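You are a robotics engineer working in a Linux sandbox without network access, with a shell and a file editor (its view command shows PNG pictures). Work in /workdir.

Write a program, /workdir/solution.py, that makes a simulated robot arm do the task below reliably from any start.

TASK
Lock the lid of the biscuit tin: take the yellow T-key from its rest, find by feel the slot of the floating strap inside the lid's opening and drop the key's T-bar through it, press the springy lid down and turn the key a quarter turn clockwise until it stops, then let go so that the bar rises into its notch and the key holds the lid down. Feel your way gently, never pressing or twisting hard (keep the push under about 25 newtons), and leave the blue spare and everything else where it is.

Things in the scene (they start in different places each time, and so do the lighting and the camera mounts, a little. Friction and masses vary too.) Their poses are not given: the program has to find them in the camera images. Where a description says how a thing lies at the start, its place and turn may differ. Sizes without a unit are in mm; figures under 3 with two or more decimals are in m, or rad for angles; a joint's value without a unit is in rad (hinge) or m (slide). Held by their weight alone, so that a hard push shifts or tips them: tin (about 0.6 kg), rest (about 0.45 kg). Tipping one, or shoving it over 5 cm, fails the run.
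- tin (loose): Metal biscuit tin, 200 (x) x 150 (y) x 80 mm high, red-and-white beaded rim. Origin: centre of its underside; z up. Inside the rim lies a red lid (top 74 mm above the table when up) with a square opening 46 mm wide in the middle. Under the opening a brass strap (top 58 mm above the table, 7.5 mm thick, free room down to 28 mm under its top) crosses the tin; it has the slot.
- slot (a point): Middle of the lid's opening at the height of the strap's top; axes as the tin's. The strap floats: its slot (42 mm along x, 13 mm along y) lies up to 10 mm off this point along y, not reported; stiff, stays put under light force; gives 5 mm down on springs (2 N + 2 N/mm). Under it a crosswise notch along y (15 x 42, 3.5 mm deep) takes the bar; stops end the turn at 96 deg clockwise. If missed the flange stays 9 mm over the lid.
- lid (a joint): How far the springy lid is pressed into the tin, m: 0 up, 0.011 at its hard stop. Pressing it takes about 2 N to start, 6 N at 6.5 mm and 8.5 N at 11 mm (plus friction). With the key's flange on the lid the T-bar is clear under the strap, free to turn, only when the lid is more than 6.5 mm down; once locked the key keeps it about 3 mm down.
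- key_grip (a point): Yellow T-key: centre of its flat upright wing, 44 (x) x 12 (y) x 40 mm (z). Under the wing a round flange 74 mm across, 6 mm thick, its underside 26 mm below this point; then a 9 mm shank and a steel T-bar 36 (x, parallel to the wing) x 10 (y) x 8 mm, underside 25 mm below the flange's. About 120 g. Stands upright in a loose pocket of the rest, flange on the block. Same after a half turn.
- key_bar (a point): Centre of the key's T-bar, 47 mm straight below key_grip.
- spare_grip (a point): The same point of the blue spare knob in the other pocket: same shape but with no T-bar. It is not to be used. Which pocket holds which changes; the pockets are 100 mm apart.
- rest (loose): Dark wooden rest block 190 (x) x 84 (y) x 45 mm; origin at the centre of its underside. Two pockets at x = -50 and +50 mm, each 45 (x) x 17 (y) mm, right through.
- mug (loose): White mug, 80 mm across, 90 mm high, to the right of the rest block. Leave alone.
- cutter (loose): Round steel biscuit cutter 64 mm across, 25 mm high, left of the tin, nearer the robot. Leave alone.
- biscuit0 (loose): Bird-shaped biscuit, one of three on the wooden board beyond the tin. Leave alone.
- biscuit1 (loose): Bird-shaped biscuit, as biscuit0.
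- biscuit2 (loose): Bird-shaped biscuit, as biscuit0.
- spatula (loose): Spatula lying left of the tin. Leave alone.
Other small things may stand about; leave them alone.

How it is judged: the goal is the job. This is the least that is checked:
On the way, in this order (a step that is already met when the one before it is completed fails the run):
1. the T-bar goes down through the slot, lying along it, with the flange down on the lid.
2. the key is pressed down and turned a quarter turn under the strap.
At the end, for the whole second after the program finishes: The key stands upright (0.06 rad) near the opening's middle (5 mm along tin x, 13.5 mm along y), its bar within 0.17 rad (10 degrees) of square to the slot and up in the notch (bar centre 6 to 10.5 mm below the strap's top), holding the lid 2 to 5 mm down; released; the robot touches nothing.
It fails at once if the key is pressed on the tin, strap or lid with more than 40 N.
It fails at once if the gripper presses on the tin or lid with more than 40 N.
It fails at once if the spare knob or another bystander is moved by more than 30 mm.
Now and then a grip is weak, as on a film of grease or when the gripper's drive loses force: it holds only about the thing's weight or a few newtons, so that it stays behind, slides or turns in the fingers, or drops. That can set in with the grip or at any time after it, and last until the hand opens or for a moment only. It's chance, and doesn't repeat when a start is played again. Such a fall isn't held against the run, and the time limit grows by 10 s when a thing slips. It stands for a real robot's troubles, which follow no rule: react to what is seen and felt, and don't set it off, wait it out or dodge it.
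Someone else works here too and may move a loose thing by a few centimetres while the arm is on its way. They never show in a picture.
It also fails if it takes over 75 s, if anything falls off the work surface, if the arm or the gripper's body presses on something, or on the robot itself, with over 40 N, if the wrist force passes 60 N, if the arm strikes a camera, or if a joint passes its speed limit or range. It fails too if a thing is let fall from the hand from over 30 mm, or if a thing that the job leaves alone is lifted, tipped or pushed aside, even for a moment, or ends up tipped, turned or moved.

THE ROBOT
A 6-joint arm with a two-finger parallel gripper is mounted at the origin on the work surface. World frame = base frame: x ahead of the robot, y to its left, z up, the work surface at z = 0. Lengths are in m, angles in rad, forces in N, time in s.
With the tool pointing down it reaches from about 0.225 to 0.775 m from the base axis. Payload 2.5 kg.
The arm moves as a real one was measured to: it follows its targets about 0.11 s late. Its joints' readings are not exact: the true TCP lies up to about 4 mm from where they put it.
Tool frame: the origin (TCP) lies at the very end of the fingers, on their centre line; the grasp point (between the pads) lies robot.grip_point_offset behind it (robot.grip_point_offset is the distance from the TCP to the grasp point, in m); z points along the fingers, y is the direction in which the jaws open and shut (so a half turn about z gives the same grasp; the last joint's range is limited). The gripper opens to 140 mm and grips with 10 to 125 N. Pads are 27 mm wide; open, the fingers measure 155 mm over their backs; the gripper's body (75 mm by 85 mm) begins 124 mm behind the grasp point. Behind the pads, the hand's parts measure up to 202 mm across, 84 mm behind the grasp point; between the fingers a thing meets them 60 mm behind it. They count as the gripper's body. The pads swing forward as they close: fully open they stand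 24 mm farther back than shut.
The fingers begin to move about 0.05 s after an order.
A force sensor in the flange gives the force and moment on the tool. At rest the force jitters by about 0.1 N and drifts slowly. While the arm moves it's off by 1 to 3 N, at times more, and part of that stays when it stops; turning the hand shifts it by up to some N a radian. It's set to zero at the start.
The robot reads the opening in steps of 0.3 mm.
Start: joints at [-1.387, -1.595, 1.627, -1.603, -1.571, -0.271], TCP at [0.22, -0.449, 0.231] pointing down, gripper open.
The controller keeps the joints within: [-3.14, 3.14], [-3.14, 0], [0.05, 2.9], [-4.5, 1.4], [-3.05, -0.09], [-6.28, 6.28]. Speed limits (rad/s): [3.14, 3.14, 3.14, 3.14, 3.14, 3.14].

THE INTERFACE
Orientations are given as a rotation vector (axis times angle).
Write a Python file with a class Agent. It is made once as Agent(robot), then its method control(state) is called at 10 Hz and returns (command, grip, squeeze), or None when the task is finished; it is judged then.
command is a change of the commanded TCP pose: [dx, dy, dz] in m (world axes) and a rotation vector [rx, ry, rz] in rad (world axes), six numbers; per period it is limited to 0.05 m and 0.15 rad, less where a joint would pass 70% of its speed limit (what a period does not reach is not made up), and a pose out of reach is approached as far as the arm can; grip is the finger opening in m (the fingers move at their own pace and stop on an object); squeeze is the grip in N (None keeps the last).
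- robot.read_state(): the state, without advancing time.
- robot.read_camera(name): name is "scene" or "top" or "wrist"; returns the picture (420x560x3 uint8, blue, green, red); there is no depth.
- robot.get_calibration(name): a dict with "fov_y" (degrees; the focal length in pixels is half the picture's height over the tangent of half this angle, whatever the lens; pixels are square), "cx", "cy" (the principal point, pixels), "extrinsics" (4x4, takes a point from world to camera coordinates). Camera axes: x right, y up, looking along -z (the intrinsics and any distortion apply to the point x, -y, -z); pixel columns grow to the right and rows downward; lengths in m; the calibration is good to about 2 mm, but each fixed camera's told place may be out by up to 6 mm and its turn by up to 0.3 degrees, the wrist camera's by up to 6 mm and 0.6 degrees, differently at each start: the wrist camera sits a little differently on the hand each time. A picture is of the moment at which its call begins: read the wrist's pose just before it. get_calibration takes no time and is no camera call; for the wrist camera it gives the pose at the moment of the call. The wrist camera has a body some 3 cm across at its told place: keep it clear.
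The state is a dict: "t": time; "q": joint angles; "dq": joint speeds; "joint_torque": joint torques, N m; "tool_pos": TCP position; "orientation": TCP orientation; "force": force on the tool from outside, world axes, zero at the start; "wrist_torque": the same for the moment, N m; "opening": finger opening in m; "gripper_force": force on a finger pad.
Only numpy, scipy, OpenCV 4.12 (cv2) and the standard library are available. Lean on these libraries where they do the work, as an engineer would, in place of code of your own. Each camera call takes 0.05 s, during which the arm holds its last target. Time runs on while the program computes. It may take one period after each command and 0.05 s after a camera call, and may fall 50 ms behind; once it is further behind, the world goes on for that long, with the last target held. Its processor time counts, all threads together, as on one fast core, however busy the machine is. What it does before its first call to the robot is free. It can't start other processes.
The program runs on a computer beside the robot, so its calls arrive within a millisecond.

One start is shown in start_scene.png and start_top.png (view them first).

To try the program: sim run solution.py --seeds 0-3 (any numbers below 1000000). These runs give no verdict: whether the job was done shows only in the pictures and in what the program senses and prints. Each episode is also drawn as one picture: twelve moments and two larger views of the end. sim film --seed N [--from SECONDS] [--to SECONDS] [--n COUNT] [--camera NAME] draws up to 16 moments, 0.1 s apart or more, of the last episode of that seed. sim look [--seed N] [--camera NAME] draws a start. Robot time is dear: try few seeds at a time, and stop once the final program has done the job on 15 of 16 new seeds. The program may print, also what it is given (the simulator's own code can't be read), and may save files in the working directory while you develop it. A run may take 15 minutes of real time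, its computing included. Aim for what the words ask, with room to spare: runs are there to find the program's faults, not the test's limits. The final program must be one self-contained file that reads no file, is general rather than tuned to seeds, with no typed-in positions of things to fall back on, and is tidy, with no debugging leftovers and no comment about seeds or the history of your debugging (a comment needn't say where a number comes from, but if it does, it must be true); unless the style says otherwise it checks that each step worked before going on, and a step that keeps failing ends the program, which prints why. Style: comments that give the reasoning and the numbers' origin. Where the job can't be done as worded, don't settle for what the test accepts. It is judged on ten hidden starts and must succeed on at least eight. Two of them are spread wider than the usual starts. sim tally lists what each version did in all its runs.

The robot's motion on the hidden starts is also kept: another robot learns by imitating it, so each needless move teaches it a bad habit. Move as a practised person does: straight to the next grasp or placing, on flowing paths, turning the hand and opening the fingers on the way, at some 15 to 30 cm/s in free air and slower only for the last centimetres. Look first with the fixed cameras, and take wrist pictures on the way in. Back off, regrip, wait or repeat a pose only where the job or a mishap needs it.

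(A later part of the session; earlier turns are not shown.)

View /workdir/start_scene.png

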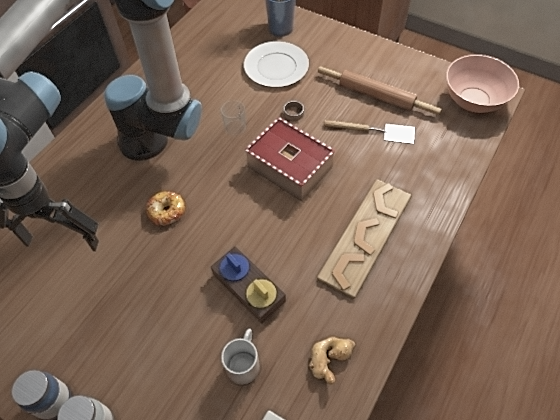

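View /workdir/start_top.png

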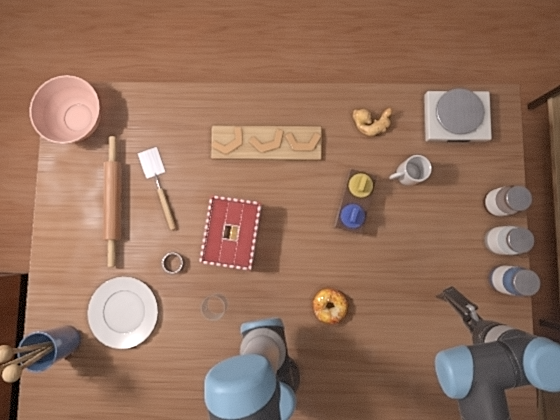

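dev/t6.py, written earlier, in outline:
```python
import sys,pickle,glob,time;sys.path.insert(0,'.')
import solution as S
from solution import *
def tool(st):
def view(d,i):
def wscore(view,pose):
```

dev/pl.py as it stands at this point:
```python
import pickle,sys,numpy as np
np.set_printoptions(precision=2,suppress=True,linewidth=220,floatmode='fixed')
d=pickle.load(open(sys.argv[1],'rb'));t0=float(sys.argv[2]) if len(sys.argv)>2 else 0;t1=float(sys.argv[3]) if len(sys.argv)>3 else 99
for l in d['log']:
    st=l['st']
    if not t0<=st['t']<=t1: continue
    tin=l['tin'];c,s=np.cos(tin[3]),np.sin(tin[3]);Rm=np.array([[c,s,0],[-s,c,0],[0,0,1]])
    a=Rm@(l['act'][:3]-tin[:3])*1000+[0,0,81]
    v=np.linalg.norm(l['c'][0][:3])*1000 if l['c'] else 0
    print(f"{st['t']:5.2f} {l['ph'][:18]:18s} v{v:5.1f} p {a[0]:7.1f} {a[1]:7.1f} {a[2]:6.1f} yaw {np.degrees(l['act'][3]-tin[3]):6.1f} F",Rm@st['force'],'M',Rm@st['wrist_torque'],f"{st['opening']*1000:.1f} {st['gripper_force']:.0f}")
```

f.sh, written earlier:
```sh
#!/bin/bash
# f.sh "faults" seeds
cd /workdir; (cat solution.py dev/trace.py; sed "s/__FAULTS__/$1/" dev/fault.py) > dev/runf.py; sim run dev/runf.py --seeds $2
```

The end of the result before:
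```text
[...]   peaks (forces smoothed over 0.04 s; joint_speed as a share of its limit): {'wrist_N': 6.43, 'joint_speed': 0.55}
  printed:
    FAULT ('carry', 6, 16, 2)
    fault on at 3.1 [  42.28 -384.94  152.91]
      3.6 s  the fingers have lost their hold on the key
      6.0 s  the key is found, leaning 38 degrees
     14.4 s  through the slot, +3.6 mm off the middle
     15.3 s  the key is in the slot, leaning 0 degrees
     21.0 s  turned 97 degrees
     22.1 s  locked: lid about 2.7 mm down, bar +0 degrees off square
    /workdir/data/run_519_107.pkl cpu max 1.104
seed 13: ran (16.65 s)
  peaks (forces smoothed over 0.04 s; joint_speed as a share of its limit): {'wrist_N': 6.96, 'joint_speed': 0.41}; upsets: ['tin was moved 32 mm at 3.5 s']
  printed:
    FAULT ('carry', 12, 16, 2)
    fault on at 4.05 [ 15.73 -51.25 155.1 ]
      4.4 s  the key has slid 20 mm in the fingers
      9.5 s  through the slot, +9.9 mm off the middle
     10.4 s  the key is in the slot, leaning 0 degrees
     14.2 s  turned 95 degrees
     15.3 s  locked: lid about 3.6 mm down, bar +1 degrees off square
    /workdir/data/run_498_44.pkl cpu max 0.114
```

```bash
cd /workdir; (dev/f.sh "[('carry',1,18,3)]" 20 & dev/f.sh2 2>/dev/null; wait; dev/f.sh "[('carry',10,18,3)]" 21-22;  dev/f.sh "[('find_slot',2,11.85,80)]" 23; dev/f.sh "[('turn',3,12.6,80)]" 24; dev/f.sh "[('lift',0,18,8)]" 25) | grep -v "drawn\|^. run"
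```

```text
seed 20: ran (18.76 s, 0.06 s of it while the program computed)
  peaks (forces smoothed over 0.04 s; joint_speed as a share of its limit): {'wrist_N': 6.53, 'joint_speed': 0.41}; upsets: ['tin was moved 26 mm at 4.5 s']
  printed:
    FAULT ('carry', 1, 18, 3)
    fault on at 3.5 [-199.44  369.03  113.08]
      4.1 s  the fingers have lost their hold on the key
      6.0 s  the key is found, leaning 0 degrees
     13.3 s  through the slot, -7.2 mm off the middle
     16.3 s  turned 97 degrees
     17.4 s  locked: lid about 3.4 mm down, bar +0 degrees off square
    /workdir/data/run_406_154.pkl cpu max 0.19
seed 21: ran (26.5 s, 0.7 s of it while the program computed)
  peaks (forces smoothed over 0.04 s; joint_speed as a share of its limit): {'wrist_N': 6.68, 'joint_speed': 0.58}
  printed:
    FAULT ('carry', 10, 18, 3)
    fault on at 4.15 [-152.42  179.58  153.04]
      5.1 s  the fingers have lost their hold on the key
      6.7 s  the key is found, leaning 38 degrees
     15.2 s  through the slot, +1.9 mm off the middle
     16.2 s  the key is in the slot, leaning 0 degrees
     19.5 s  the key has slid 3 mm in the fingers
     19.6 s  the lid does not go down as it should (push 4 N)
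     20.4 s  the key is in the slot, leaning 0 degrees
     24.0 s  turned 95 degrees
     25.1 s  locked: lid about 3.8 mm down, bar -0 degrees off square
    /workdir/data/run_456_156.pkl cpu max 0.723
seed 22: ran (21.77 s, 2.62 s of it while the program computed)
  peaks (forces smoothed over 0.04 s; joint_speed as a share of its limit): {'wrist_N': 6.07, 'joint_speed': 0.41}
  printed:
    FAULT ('carry', 10, 18, 3)
    fault on at 3.7 [-42.84 -61.77 155.21]
      3.9 s  the key has slid 27 mm in the fingers
      4.2 s  the key has slid 10 mm in the fingers
      4.5 s  the key has slid 7 mm in the fingers
      7.4 s  the key has slid 4 mm in the fingers
     10.0 s  the key has slid 3 mm in the fingers
     10.3 s  the key has slid 9 mm in the fingers
     14.0 s  through the slot, +8.1 mm off the middle
     15.0 s  the key is in the slot, leaning 0 degrees
     17.4 s  the key has slid 2 mm in the fingers
     19.3 s  turned 95 degrees
     20.4 s  locked: lid about 3.2 mm down, bar -1 degrees off square
    /workdir/data/run_532_-45.pkl cpu max 0.495
seed 23: ran (14.35 s)
  peaks (forces smoothed over 0.04 s; joint_speed as a share of its limit): {'wrist_N': 6.21, 'joint_speed': 0.34}; upsets: ['tin was moved 27 mm at 3.9 s']
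  printed:
    FAULT ('find_slot', 2, 11.85, 80)
    fault on at 5.7 [ -0.1  -10.08 112.88]
      7.8 s  through the slot, +1.6 mm off the middle
     11.8 s  turned 97 degrees
     13.0 s  locked: lid about 3.3 mm down, bar +1 degrees off square
    /workdir/data/run_434_230.pkl cpu max 0.066
seed 24: ran (15.75 s)
  peaks (forces smoothed over 0.04 s; joint_speed as a share of its limit): {'wrist_N': 6.97, 'joint_speed': 0.41}; upsets: ['tin was moved 35 mm at 1.7 s']
  printed:
    FAULT ('turn', 3, 12.6, 80)
      3.1 s  the key has slid 24 mm in the fingers
      3.1 s  the key has slid 8 mm in the fingers
      3.4 s  the grip is too weak to carry the key
      4.2 s  the key is found, leaning 0 degrees
      9.8 s  through the slot, +1.0 mm off the middle
    fault on at 10.85 [-0.38  1.05 91.3 ]
     13.2 s  turned 99 degrees
     14.4 s  locked: lid about 3.6 mm down, bar +3 degrees off square
    /workdir/data/run_428_30.pkl cpu max 0.099
seed 25: ran (16.65 s)
  peaks (forces smoothed over 0.04 s; joint_speed as a share of its limit): {'wrist_N': 6.12, 'joint_speed': 0.34}
  printed:
    FAULT ('lift', 0, 18, 8)
    fault on at 2.25 [  1.76 340.98  68.61]
      2.5 s  the key has slid 22 mm in the fingers
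      2.8 s  the grip is too weak to carry the key
      3.5 s  the key is found, leaning 0 degrees
     10.4 s  through the slot, +4.5 mm off the middle
     11.0 s  the key has slid 3 mm in the fingers
     14.2 s  turned 95 degrees
     15.3 s  locked: lid about 3.2 mm down, bar +2 degrees off square
    /workdir/data/run_478_-53.pkl cpu max 0.105
```

```bash
cd /workdir; cat > dev/t8.py <<'E'
import sys;sys.path.insert(0,'dev')
from t6 import *
for f in sys.argv[1:]:
    d=pickle.load(open(f,'rb'));print(f)
    for i,p in enumerate(d['pics']):
        if p['n']=='wrist' and p['st']['opening']<.0125:
            v=View(p['im'],p['cal'],FLIP@d['mount']);k,q=fit_key(v,p['held'],spread(3*MM,1.5*DEG));print('  ',i,f"{p['st']['t']:.2f}",p['tag'].split('/')[-2],p['held']/U,k/U,round(q,2),p['st']['opening'])
E
python3 dev/t8.py data/run_456_156.pkl data/run_478_-53.pkl; python3 dev/t8.py data/run_532_-45.pkl | tail -5; python3 dev/pl.py data/run_456_156.pkl 15 20.5 | cut -c1-140;  python3 dev/pl.py data/run_478_-53.pkl 10.2 11.8 | cut -c1-140; python3 dev/pl.py data/run_406_154.pkl 3.3 10 | cut -c1-140 | awk 'NR%2'
```

```text
data/run_456_156.pkl
   4 3.10 lift [   0.    -0.    16.5 -180.     0.     0. ] [   0.3    0.8   16.2 -181.9   -0.7    1. ] 0.75 0.010509
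   7 4.85 watch_grip [   0.    -0.    16.5 -180.     0.     0. ] [  -0.5   -4.1   16.4 -179.5   -0.9   -1. ] 0.07 0.008136000000000001
   34 19.50 watch_grip [   0.     0.    16.5 -180.     0.     0. ] [   0.1    0.6   19.4 -181.6   -0.8    0.7] 0.73 0.011865
   35 19.55 press [   0.1    0.6   19.4 -180.     0.     0. ] [   0.1    0.5   19.5 -181.6   -0.9    0.7] 0.74 0.011865
   39 21.95 press [   0.     0.    16.5 -180.     0.     0. ] [   0.2    0.8   16.1 -182.3   -0.9    1.3] 0.75 0.010509
   40 24.00 turn [   0.     0.    16.5 -180.     0.     0. ] [   0.3    0.8   16.  -181.7   -0.6    1.6] 0.77 0.010509
data/run_478_-53.pkl
   9 5.05 watch_grip [   0.     0.    16.5 -180.     0.     0. ] [   0.4    1.3   16.3 -181.2   -1.1    1.8] 0.73 0.011187
   10 5.10 lift [   0.     0.    16.5 -180.     0.     0. ] [   0.3    1.2   16.1 -181.6   -1.1    1.5] 0.75 0.011187
   11 5.25 watch_grip [   0.     0.    16.5 -180.     0.     0. ] [   0.2    0.5   15.7 -179.2   -1.4   -0.2] 0.72 0.011187
   12 5.40 watch_grip [   0.     0.    16.5 -180.     0.     0. ] [   0.2    1.2   15.7 -181.7   -1.5    1.3] 0.74 0.011187
   13 5.55 watch_grip [   0.     0.    16.5 -180.     0.     0. ] [   0.1    1.2   15.4 -181.6   -1.1    1.3] 0.74 0.011187
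   14 5.70 watch_grip [   0.     0.    16.5 -180.     0.     0. ] [   0.3    1.3   15.8 -181.2   -1.     1.6] 0.73 0.011187
   15 5.85 watch_grip [   0.     0.    16.5 -180.     0.     0. ] [   0.2    1.2   15.7 -181.6   -0.9    1.4] 0.73 0.011187
   16 6.00 watch_grip [   0.     0.    16.5 -180.     0.     0. ] [   0.3    1.5   16.1 -180.9   -1.3    2. ] 0.7 0.011187
   17 6.15 watch_grip [   0.     0.    16.5 -180.     0.     0. ] [   0.3    1.4   16.2 -181.2   -1.6    1.7] 0.72 0.011187
   18 6.30 watch_grip [   0.     0.    16.5 -180.     0.     0. ] [   0.3    1.4   16.1 -181.1   -1.5    1.7] 0.74 0.011187
   19 6.45 watch_grip [   0.     0.    16.5 -180.     0.     0. ] [   0.3    1.4   16.2 -181.    -1.4    1.7] 0.74 0.011187
   20 6.50 carry [   0.     0.    16.5 -180.     0.     0. ] [   0.1    1.3   15.9 -181.5   -1.1    1.3] 0.7 0.011187
   21 6.65 watch_grip [   0.     0.    16.5 -180.     0.     0. ] [   0.     1.    15.6 -182.2   -0.8    0.9] 0.74 0.011187
   22 6.80 watch_grip [   0.     0.    16.5 -180.     0.     0. ] [   0.1    0.5   15.6 -180.2   -1.    -0.2] 0.72 0.011187
   23 6.95 watch_grip [   0.     0.    16.5 -180.     0.     0. ] [   0.1    0.4   15.8 -180.4   -1.2   -0.4] 0.7 0.011187
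   24 7.00 carry [   0.     0.    16.5 -180.     0.     0. ] [   0.1    0.5   15.8 -180.8   -1.3   -0.4] 0.71 0.011187
   25 7.15 watch_grip [   0.     0.    16.5 -180.     0.     0. ] [   0.3    0.7   16.  -180.6   -1.5    0.3] 0.67 0.011187
   26 7.30 watch_grip [   0.     0.    16.5 -180.     0.     0. ] [   0.3    0.3   16.  -180.6   -1.3   -0.5] 0.71 0.011187
   27 7.45 watch_grip [   0.     0.    16.5 -180.     0.     0. ] [   0.3    0.4   15.9 -180.2   -1.4   -0.3] 0.7 0.011187
   28 7.50 carry [   0.     0.    16.5 -180.     0.     0. ] [   0.2    0.3   15.9 -180.4   -1.3   -0.5] 0.7 0.011187
   29 7.65 watch_grip [   0.     0.    16.5 -180.     0.     0. ] [   0.3    0.4   16.  -180.3   -1.2   -0.4] 0.71 0.011187
   30 7.80 watch_grip [   0.     0.    16.5 -180.     0.     0. ] [   0.2    0.4   16.  -180.8   -1.2   -0.4] 0.71 0.011187
   31 7.95 watch_grip [   0.     0.    16.5 -180.     0.     0. ] [   0.3    0.3   16.  -180.5   -1.4   -0.4] 0.7 0.011187
   32 8.00 carry [   0.     0.    16.5 -180.     0.     0. ] [   0.2    0.3   16.  -180.4   -1.1   -0.5] 0.71 0.011187
   33 8.15 watch_grip [   0.     0.    16.5 -180.     0.     0. ] [   0.3    0.3   15.9 -180.4   -1.4   -0.5] 0.71 0.011187
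   34 8.30 watch_grip [   0.     0.    16.5 -180.     0.     0. ] [   0.2    0.3   16.  -180.6   -1.3   -0.6] 0.7 0.011187
   35 8.45 watch_grip [   0.     0.    16.5 -180.     0.     0. ] [   0.7    1.1   16.5 -181.6   -1.     1.3] 0.74 0.011187
   36 8.60 watch_grip [   0.     0.    16.5 -180.     0.     0. ] [   0.3    0.2   15.9 -180.7   -1.5   -0.7] 0.72 0.011187
   37 8.75 watch_grip [   0.     0.    16.5 -180.     0.     0. ] [   0.6    1.2   16.5 -181.5   -0.9    1.6] 0.76 0.011187
   38 8.90 watch_grip [   0.     0.    16.5 -180.     0.     0. ] [   0.6    1.2   16.6 -181.5   -1.1    1.6] 0.75 0.011187
   39 9.05 watch_grip [   0.     0.    16.5 -180.     0.     0. ] [   0.4    1.    16.7 -182.    -1.1    1.4] 0.75 0.011187
   40 9.20 watch_grip [   0.     0.    16.5 -180.     0.     0. ] [   0.1    0.3   16.4 -180.4   -1.3   -0.3] 0.73 0.011187
   41 9.35 watch_grip [   0.     0.    16.5 -180.     0.     0. ] [   0.1    0.3   16.4 -180.3   -1.2   -0.3] 0.73 0.011187
   42 9.50 watch_grip [   0.     0.    16.5 -180.     0.     0. ] [   0.1    0.2   16.7 -180.7   -1.3   -0.3] 0.73 0.011187
   43 9.65 watch_grip [   0.     0.    16.5 -180.     0.     0. ] [   0.1    0.2   16.4 -180.3   -1.3   -0.7] 0.73 0.011187
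   44 9.80 watch_grip [   0.     0.    16.5 -180.     0.     0. ] [   0.1    0.2   16.4 -180.2   -1.4   -0.6] 0.73 0.011187
   45 9.95 watch_grip [   0.     0.    16.5 -180.     0.     0. ] [   0.5    1.1   16.8 -181.9   -1.4    1.2] 0.76 0.011187
   46 10.10 watch_grip [   0.     0.    16.5 -180.     0.     0. ] [   0.5    1.1   16.8 -181.8   -1.3    1.2] 0.76 0.011187
   47 10.25 watch_grip [   0.     0.    16.5 -180.     0.     0. ] [   0.5    1.    16.7 -181.7   -1.3    1.2] 0.74 0.011187
   48 10.40 watch_grip [   0.     0.    16.5 -180.     0.     0. ] [   0.1    0.3   16.3 -180.    -1.3   -0.5] 0.73 0.011187
   49 10.45 find_slot [   0.     0.    16.5 -180.     0.     0. ] [   0.1    0.3   16.4 -179.9   -1.2   -0.4] 0.73 0.011187
   50 11.00 press [   0.     0.    16.5 -180.     0.     0. ] [   0.2    1.1   19.5 -181.6   -1.4    1.2] 0.75 0.011187
   51 11.25 watch_grip [   0.2    1.1   19.5 -180.     0.     0. ] [   0.2    1.1   19.6 -181.6   -1.2    1.2] 0.75 0.011187
   52 11.30 press [   0.2    1.1   19.5 -180.     0.     0. ] [   0.2    1.1   19.6 -181.5   -1.3    1.3] 0.74 0.011187
   53 11.45 watch_grip [   0.2    1.1   19.5 -180.     0.     0. ] [   0.2    1.1   19.6 -181.5   -1.3    1.2] 0.75 0.011187
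   54 11.60 watch_grip [   0.2    1.1   19.5 -180.     0.     0. ] [   0.2    1.1   19.7 -181.5   -1.3    1.2] 0.74 0.011187
   55 11.75 watch_grip [   0.2    1.1   19.5 -180.     0.     0. ] [   0.2    1.1   19.7 -181.2   -1.3    1.2] 0.72 0.011187
   56 11.90 watch_grip [   0.2    1.1   19.5 -180.     0.     0. ] [   0.     0.9   19.6 -181.    -1.1    1. ] 0.73 0.011187
   57 12.05 watch_grip [   0.2    1.1   19.5 -180.     0.     0. ] [  -0.     0.9   19.7 -181.1   -1.     0.9] 0.75 0.011187
   58 12.20 watch_grip [   0.2    1.1   19.5 -180.     0.     0. ] [  -0.1    0.8   19.6 -181.4   -1.     0.7] 0.74 0.011187
   59 12.35 watch_grip [   0.2    1.1   19.5 -180.     0.     0. ] [  -0.1    0.8   19.7 -181.3   -1.     0.8] 0.74 0.011187
   60 12.50 watch_grip [   0.2    1.1   19.5 -180.     0.     0. ] [  -0.1    0.7   19.6 -181.6   -1.     0.7] 0.74 0.011187
   61 12.65 watch_grip [   0.2    1.1   19.5 -180.     0.     0. ] [  -0.1    0.6   19.7 -182.    -1.     0.5] 0.75 0.011187
   62 12.80 watch_grip [   0.2    1.1   19.5 -180.     0.     0. ] [  -0.2    0.5   19.7 -181.8   -1.1    0.5] 0.74 0.011187
   63 12.95 watch_grip [   0.2    1.1   19.5 -180.     0.     0. ] [  -0.1    0.5   19.6 -181.8   -1.3    0.5] 0.74 0.011187
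   64 13.10 watch_grip [   0.2    1.1   19.5 -180.     0.     0. ] [  -0.1    0.1   19.5 -181.1   -1.3   -0.4] 0.72 0.011187
   65 13.25 watch_grip [   0.2    1.1   19.5 -180.     0.     0. ] [  -0.1    0.5   19.4 -181.9   -1.2    0.5] 0.73 0.011187
   66 13.40 watch_grip [   0.2    1.1   19.5 -180.     0.     0. ] [  -0.2    0.5   19.5 -181.9   -1.     0.6] 0.75 0.011187
   67 13.55 watch_grip [   0.2    1.1   19.5 -180.     0.     0. ] [  -0.2    0.5   19.5 -181.9   -0.9    0.7] 0.74 0.011187
   68 13.70 watch_grip [   0.2    1.1   19.5 -180.     0.     0. ] [  -0.1    0.5   19.6 -182.    -0.9    0.6] 0.74 0.011187
   69 13.85 watch_grip [   0.2    1.1   19.5 -180.     0.     0. ] [  -0.     0.3   19.6 -181.8   -1.     0.1] 0.71 0.011187
   70 14.00 watch_grip [   0.2    1.1   19.5 -180.     0.     0. ] [  -0.1    0.4   19.5 -181.6   -0.9    0.1] 0.71 0.011187
   71 14.15 turn [   0.2    1.1   19.5 -180.     0.     0. ] [  -0.1    0.6   19.5 -181.6   -1.     0.6] 0.74 0.011187
   69 17.57 watch_grip [ 0.1  0.1 18.   0.   0.   0. ] [-0.2 -0.1 19.1 -0.2  0.8  0.2] 0.8 0.011865
   70 17.72 watch_grip [ 0.1  0.1 18.   0.   0.   0. ] [-0.2 -0.1 19.1 -0.5  1.   0.1] 0.77 0.011865
   71 17.87 watch_grip [ 0.1  0.1 18.   0.   0.   0. ] [-0.2 -0.2 19.1 -0.6  0.9  0.1] 0.77 0.011865
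   72 18.02 watch_grip [ 0.1  0.1 18.   0.   0.   0. ] [-0.3  0.3 18.9 -1.7  0.9 -1.1] 0.77 0.010509
   73 19.27 turn [ 0.1  0.1 18.   0.   0.   0. ] [-0.1  0.  19.1 -2.1  0.7 -1. ] 0.76 0.010509
15.05 attempt/find_slot  v  1.3 p     0.1     1.9  103.4 yaw    0.0 F [ 1.13 -0.12 -0.73] M [ 1.41 -0.01 -0.06] 41.4 49
15.15 attempt/find_slot  v  1.3 p     0.1     1.9  102.1 yaw    0.0 F [ 1.50 -0.53 -0.40] M [ 1.43 -0.02 -0.06] 41.4 49
15.25 attempt/move       v  1.6 p    -0.0     1.9  100.8 yaw    0.1 F [ 1.23 -0.72 -0.78] M [ 1.42 -0.01 -0.04] 41.4 49
15.40 attempt/find_key/l v  0.0 p    -0.0     1.9   99.3 yaw    0.0 F [ 0.74 -0.49 -0.47] M [ 1.41 -0.01 -0.04] 41.4 49
15.50 attempt/find_key/l v  7.2 p    -0.0     1.9   98.3 yaw    0.0 F [ 1.06 -0.23  0.71] M [ 1.23 -0.02 -0.04] 51.2 0
15.60 attempt/find_key/l v 14.4 p     0.2     1.9   99.4 yaw   -0.0 F [ 0.70  0.10 -0.89] M [ 1.28 -0.03 -0.04] 76.3 0
15.70 attempt/find_key/l v 15.0 p     0.2     1.9  106.6 yaw   -0.0 F [-0.47 -0.82 -0.13] M [ 1.27 -0.02 -0.04] 82.0 0
15.80 attempt/find_key/l v 14.5 p    -0.1     1.9  119.7 yaw   -0.0 F [ 1.18 -1.10  0.98] M [ 1.22 -0.02 -0.05] 82.0 0
15.90 attempt/find_key/l v  8.5 p    -0.2     1.9  134.3 yaw    0.0 F [ 1.35 -1.08 -0.50] M [ 1.17 -0.01 -0.06] 82.0 0
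16.00 attempt/find_key/l v  1.7 p    -0.3     1.9  147.7 yaw    0.0 F [ 1.16 -0.16  0.40] M [ 1.12 -0.01 -0.04] 82.0 0
16.10 attempt/find_key/l v  0.0 p    -0.3     1.9  156.0 yaw    0.0 F [ 0.68 -0.75  0.98] M [ 1.12 -0.00 -0.04] 82.0 0
16.20 attempt/attempt/pi v  7.1 p     0.2    12.0  163.9 yaw   90.0 F [ 0.60 -1.15  0.30] M [ 1.16 -0.02 -0.04] 82.0 0
16.40 attempt/attempt/pi v  2.9 p     0.0    10.6  163.9 yaw   89.5 F [ 0.25  0.35 -0.06] M [ 1.28  0.04 -0.08] 72.2 0
16.50 attempt/attempt/pi v  1.5 p     0.0     5.7  163.0 yaw   87.5 F [1.23 0.71 0.29] M [ 1.19 -0.02 -0.08] 50.5 0
16.60 attempt/attempt/pi v  1.8 p     0.3     2.8  162.0 yaw   83.7 F [0.61 0.01 0.03] M [ 1.14 -0.09 -0.08] 49.8 0
16.75 attempt/attempt/pi v  1.6 p     0.5     2.0  161.2 yaw   77.5 F [0.90 0.99 0.49] M [ 1.12 -0.18 -0.08] 49.8 0
16.85 attempt/attempt/pi v  1.5 p     0.6     2.2  160.3 yaw   71.5 F [1.91 0.44 1.17] M [ 0.97 -0.33 -0.04] 49.8 0
16.95 attempt/attempt/pi v  1.6 p     0.8     2.2  159.6 yaw   64.8 F [ 1.02 -0.16 -0.04] M [ 0.82 -0.40 -0.02] 49.8 0
17.10 attempt/attempt/pi v  1.4 p     0.7     2.0  159.3 yaw   57.1 F [ 0.48 -0.24  0.09] M [ 0.77 -0.45 -0.04] 49.8 0
17.20 attempt/attempt/pi v  1.4 p     0.6     2.3  158.7 yaw   50.9 F [ 0.83 -0.64  1.15] M [ 0.60 -0.49 -0.04] 49.8 0
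17.30 attempt/attempt/pi v  1.6 p     0.6     2.2  158.1 yaw   44.1 F [ 0.38 -0.99 -0.62] M [ 0.44 -0.48  0.00] 49.8 0
17.45 attempt/attempt/pi v  1.4 p     0.7     2.1  157.4 yaw   36.4 F [ 0.99  0.08 -0.61] M [ 0.41 -0.47 -0.04] 49.8 0
17.55 attempt/attempt/pi v  1.4 p     0.7     2.1  156.7 yaw   30.4 F [ 0.48 -0.31  0.16] M [ 0.23 -0.40 -0.01] 49.8 0
17.65 attempt/attempt/pi v  1.0 p     0.6     2.0  156.0 yaw   23.8 F [ 0.28 -0.59  0.44] M [ 0.13 -0.34 -0.00] 49.8 0
17.80 attempt/attempt/pi v  0.9 p     0.5     2.0  155.0 yaw   16.2 F [ 1.55 -0.35  0.40] M [ 0.10 -0.24 -0.00] 49.8 0
17.90 attempt/attempt/pi v  0.7 p     0.6     2.0  154.5 yaw   10.7 F [ 0.47  0.20 -0.12] M [ 0.03 -0.12 -0.00] 49.8 0
18.00 attempt/attempt/pi v  7.7 p     0.5     2.0  153.8 yaw    5.8 F [-1.10 -1.08  0.60] M [ 0.02 -0.07 -0.04] 49.8 0
18.15 attempt/attempt/pi v 14.9 p     0.4     2.0  151.8 yaw    2.0 F [0.87 0.78 1.73] M [ 0.00 -0.02  0.02] 49.8 0
18.25 attempt/attempt/pi v 12.7 p     0.2     1.9  144.1 yaw    0.8 F [0.56 0.02 2.13] M [-0.00  0.02 -0.00] 49.8 0
18.35 attempt/attempt/pi v  9.0 p     0.3     1.9  131.0 yaw    0.6 F [ 0.49 -0.27 -0.20] M [ 0.02 -0.02 -0.01] 49.8 0
18.50 attempt/attempt/pi v  6.3 p     0.6     1.9  117.1 yaw    0.3 F [-0.54 -0.50  1.40] M [ 0.02  0.01 -0.02] 49.8 0
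18.60 attempt/attempt/pi v  4.4 p     0.5     1.8  109.5 yaw   -0.3 F [ 1.09 -1.22  0.54] M [ 0.01 -0.01 -0.01] 49.8 0
18.70 attempt/attempt/pi v  0.2 p     0.6     1.8  103.2 yaw   -0.4 F [ 0.40 -1.04  0.43] M [ 0.03 -0.01 -0.03] 49.8 0
18.80 attempt/attempt/pi v  0.0 p     0.6     1.9   99.3 yaw   -0.5 F [-0.04 -0.61 -0.29] M [ 0.02 -0.03 -0.02] 40.0 0
18.90 attempt/attempt/pi v  0.0 p     0.6     1.9   98.2 yaw   -0.5 F [ 0.33 -0.23  0.42] M [ 0.01 -0.02 -0.01] 15.3 0
19.00 attempt/attempt/pr v  2.6 p     0.6     1.8   98.1 yaw   -0.5 F [ 0.47 -0.17  2.04] M [ 0.12 -0.19 -0.02] 10.5 51
19.10 attempt/attempt/pr v  2.5 p     0.4     1.8   97.7 yaw   -0.5 F [ 0.80 -0.14  2.25] M [ 0.15 -0.24 -0.02] 10.5 51
19.20 attempt/attempt/pr v  2.5 p     0.0     1.8   95.7 yaw   -0.5 F [ 0.87 -0.79  3.33] M [ 0.14 -0.28 -0.02] 10.5 52
19.30 attempt/attempt/pr v  0.8 p    -0.1     1.8   93.3 yaw   -0.5 F [ 0.63 -0.24  2.86] M [ 0.15 -0.11 -0.01] 11.9 10
19.40 attempt/attempt/pr v  0.0 p    -0.1     1.8   91.1 yaw   -0.5 F [-0.02 -0.53  4.40] M [ 0.15 -0.19 -0.03] 11.9 9
19.50 attempt/find_key/l v  0.0 p    -0.3     1.8   93.5 yaw   -0.6 F [ 0.55 -0.78  4.67] M [ 0.20 -0.27 -0.04] 11.9 9
19.70 attempt/find_key/l v  7.2 p    -0.4     1.6   93.5 yaw   -0.6 F [-0.65 -3.72  4.18] M [-0.96 -0.08 -0.04] 21.7 2
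19.80 attempt/find_key/l v 14.4 p    -0.2     1.7   94.8 yaw   -0.6 F [-0.49 -1.92  1.91] M [-0.38 -0.07 -0.05] 46.8 1
19.90 attempt/find_key/l v 15.0 p    -0.0     2.0  101.8 yaw   -0.6 F [-0.63 -1.18 -1.16] M [ 0.04 -0.01 -0.02] 49.8 0
20.00 attempt/find_key/l v 14.1 p    -0.2     1.9  114.9 yaw   -0.6 F [-0.30 -1.42  0.87] M [ 0.04 -0.00 -0.02] 49.8 0
20.10 attempt/find_key/l v  8.1 p    -0.4     1.8  129.4 yaw   -0.6 F [ 0.25 -1.52 -1.08] M [ 0.04  0.02 -0.00] 49.8 0
20.20 attempt/find_key/l v  1.4 p    -0.5     1.8  142.6 yaw   -0.6 F [-0.32 -0.03  0.70] M [ 0.03  0.00 -0.03] 49.8 0
20.30 attempt/find_key/l v  0.0 p    -0.5     1.8  150.6 yaw   -0.6 F [-0.15 -0.35  0.72] M [0.02 0.03 0.01] 49.8 0
20.40 attempt/pick       v  7.7 p    -0.2     0.1  150.6 yaw   -0.8 F [ 0.10 -0.10 -0.18] M [0.03 0.01 0.00] 49.8 0
10.25 attempt/find_slot  v  1.3 p     0.1     4.6  102.0 yaw   -0.0 F [ 0.77 -0.10 -0.22] M [0.03 0.01 0.00] 11.2 29
10.40 attempt/press      v  2.5 p     0.1     4.5  100.2 yaw   -0.0 F [ 0.12  0.06 -0.32] M [ 0.01  0.01 -0.01] 11.2 29
10.60 attempt/press      v  2.5 p     0.1     4.5   99.1 yaw   -0.0 F [ 0.65  0.16 -0.75] M [ 0.01  0.01 -0.01] 11.2 29
10.70 attempt/press      v  2.5 p    -0.1     4.6   97.2 yaw   -0.0 F [ 1.61 -0.28  2.74] M [-0.06 -0.20 -0.01] 11.2 30
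10.80 attempt/press      v  2.4 p    -0.1     4.6   94.9 yaw   -0.0 F [ 1.06 -0.45  4.56] M [-0.08 -0.04 -0.01] 11.2 30
10.90 attempt/press      v  0.0 p    -0.2     4.6   92.5 yaw   -0.0 F [ 0.47 -0.17  4.78] M [-0.09 -0.00  0.00] 11.2 32
11.00 attempt/press      v  2.8 p    -0.4     3.4   93.5 yaw   -0.0 F [ 0.73 -0.49  4.89] M [-0.10  0.02 -0.00] 11.2 33
11.15 attempt/press      v  0.4 p    -0.4     3.6   92.5 yaw   -0.0 F [ 1.02 -1.70  6.33] M [-0.44 -0.10 -0.01] 11.2 30
11.25 attempt/turn       v  0.0 p    -0.4     4.3   90.7 yaw    0.0 F [-0.06 -1.50  6.82] M [-0.44  0.04 -0.00] 11.2 30
11.45 attempt/turn       v  0.1 p    -0.4     4.4   90.4 yaw   -0.4 F [ 0.67 -0.39  7.72] M [-0.15 -0.04  0.04] 11.2 30
11.60 attempt/turn       v  0.1 p    -0.5     4.5   90.4 yaw   -2.8 F [-0.27 -0.21  6.88] M [-0.03 -0.03  0.05] 11.2 30
11.75 attempt/turn       v  0.1 p    -0.5     4.5   90.4 yaw   -7.2 F [-0.53 -0.02  7.85] M [ 0.01 -0.02  0.05] 11.2 30
 3.35 attempt/carry      v 21.0 p  -199.9   370.1   89.3 yaw   36.7 F [ 2.59  4.24 -1.14] M [ 0.07 -0.04 -0.09] 10.5 50
 3.60 attempt/carry      v 22.9 p  -196.0   362.7  128.3 yaw   34.2 F [0.82 5.78 0.84] M [ 0.18  0.04 -0.07] 10.5 50
 3.80 attempt/carry      v 30.0 p  -178.9   331.4  149.6 yaw   28.2 F [2.32 5.54 1.56] M [ 0.19  0.03 -0.09] 10.5 50
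 4.11 attempt/find_key/l v 27.1 p  -148.2   276.4  152.2 yaw   21.8 F [1.48 6.55 0.30] M [ 0.40  0.14 -0.06] 0.0 0
 4.31 attempt/find_key/l v 15.1 p  -123.8   232.3  152.1 yaw   19.3 F [ 3.52  3.37 -0.15] M [-0.01 -0.09 -0.06] 34.9 0
 4.51 attempt/find_key/l v  2.4 p  -106.1   200.6  152.2 yaw   19.6 F [2.79 3.38 1.19] M [-0.03 -0.09 -0.07] 49.8 0
 4.71 attempt/find_key   v 10.2 p  -100.0   189.9  135.6 yaw -160.3 F [2.83 4.31 0.45] M [ 0.01 -0.07 -0.06] 49.8 0
 5.01 attempt/find_key   v 22.2 p  -102.8   197.3  143.6 yaw -160.3 F [ 3.56  2.66 -0.43] M [-0.07 -0.09 -0.08] 49.8 0
 5.21 attempt/find_key   v 30.0 p  -116.5   230.6  158.1 yaw -160.3 F [4.07 3.20 2.05] M [-0.04 -0.09 -0.08] 49.8 0
 5.41 attempt/find_key   v 27.8 p  -137.3   283.6  159.2 yaw -160.4 F [3.49 4.86 0.00] M [ 0.05 -0.04 -0.08] 49.8 0
 5.61 attempt/find_key   v 15.8 p  -157.9   336.4  159.1 yaw -160.4 F [3.56 4.21 1.51] M [ 0.15 -0.01 -0.08] 49.8 0
 5.81 attempt/find_key   v  3.2 p  -171.5   371.6  158.9 yaw -160.4 F [ 3.06  4.39 -0.51] M [ 0.15 -0.01 -0.07] 49.8 0
 6.01 attempt/pick       v 10.2 p  -176.7   384.9  175.4 yaw -340.4 F [3.34 4.23 0.26] M [ 0.11 -0.02 -0.07] 49.8 0
 6.31 attempt/pick       v 13.8 p  -184.1   380.2  167.3 yaw -337.8 F [4.46 4.36 2.16] M [ 0.14 -0.15 -0.09] 49.8 0
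 6.56 attempt/pick       v  6.8 p  -200.8   367.4  143.3 yaw -327.8 F [3.27 6.30 0.01] M [ 0.05 -0.02 -0.11] 49.8 0
 6.76 attempt/pick       v 17.5 p  -202.9   366.5  127.0 yaw -321.6 F [2.88 3.94 1.59] M [ 0.07 -0.02 -0.09] 49.8 0
 7.01 attempt/pick       v  8.6 p  -202.6   366.9   97.6 yaw -321.2 F [3.09 5.20 1.85] M [ 0.08 -0.04 -0.10] 49.8 0
 7.21 attempt/pick       v  4.0 p  -202.4   366.8   76.5 yaw -321.3 F [2.40 5.03 0.76] M [ 0.08 -0.03 -0.11] 49.8 0
 7.41 attempt/pick       v  0.0 p  -202.3   366.8   66.7 yaw -321.3 F [ 2.61  5.19 -0.38] M [ 0.07 -0.02 -0.09] 40.0 0
 7.61 attempt/lift       v  7.2 p  -202.6   367.0   66.1 yaw -321.3 F [2.71 5.03 2.59] M [ 0.02 -0.04 -0.10] 10.5 51
 7.81 attempt/lift       v 21.6 p  -202.1   366.7   74.2 yaw -321.3 F [ 2.28  4.63 -1.97] M [ 0.05 -0.05 -0.09] 10.5 50
 8.06 attempt/carry      v 20.0 p  -201.7   365.6  111.3 yaw   38.2 F [ 2.45  4.46 -2.32] M [ 0.15 -0.01 -0.09] 10.5 50
 8.26 attempt/carry      v 28.8 p  -191.2   346.9  141.4 yaw   33.0 F [ 3.40  5.62 -0.14] M [ 0.21  0.04 -0.10] 10.5 50
 8.46 attempt/carry      v 30.0 p  -167.1   304.1  151.7 yaw   26.7 F [ 2.72  5.56 -0.01] M [ 0.09 -0.01 -0.09] 10.5 50
 8.66 attempt/carry      v 30.0 p  -137.7   252.1  152.1 yaw   20.8 F [ 3.01  3.22 -1.36] M [ 0.04 -0.04 -0.07] 10.5 50
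 8.86 attempt/carry      v 30.0 p  -108.2   199.9  152.1 yaw   15.4 F [4.58 4.44 0.23] M [ 0.06 -0.05 -0.06] 10.5 50
 9.06 attempt/carry      v 30.0 p   -78.6   147.7  152.1 yaw   10.6 F [ 2.32  3.12 -0.95] M [ 0.05 -0.04 -0.05] 10.5 50
 9.31 attempt/carry      v 30.0 p   -66.7   115.4  154.4 yaw    5.7 F [ 2.15  4.31 -0.31] M [ 0.28  0.11 -0.05] 10.5 50
 9.51 attempt/carry      v 20.3 p   -37.1    68.6  153.5 yaw    2.9 F [ 3.16  3.20 -0.39] M [ 0.00 -0.08 -0.04] 10.5 50
 9.76 attempt/carry      v  9.1 p   -12.7    30.2  148.8 yaw    0.3 F [ 3.64  2.73 -0.10] M [-0.02 -0.09 -0.03] 10.5 50
```

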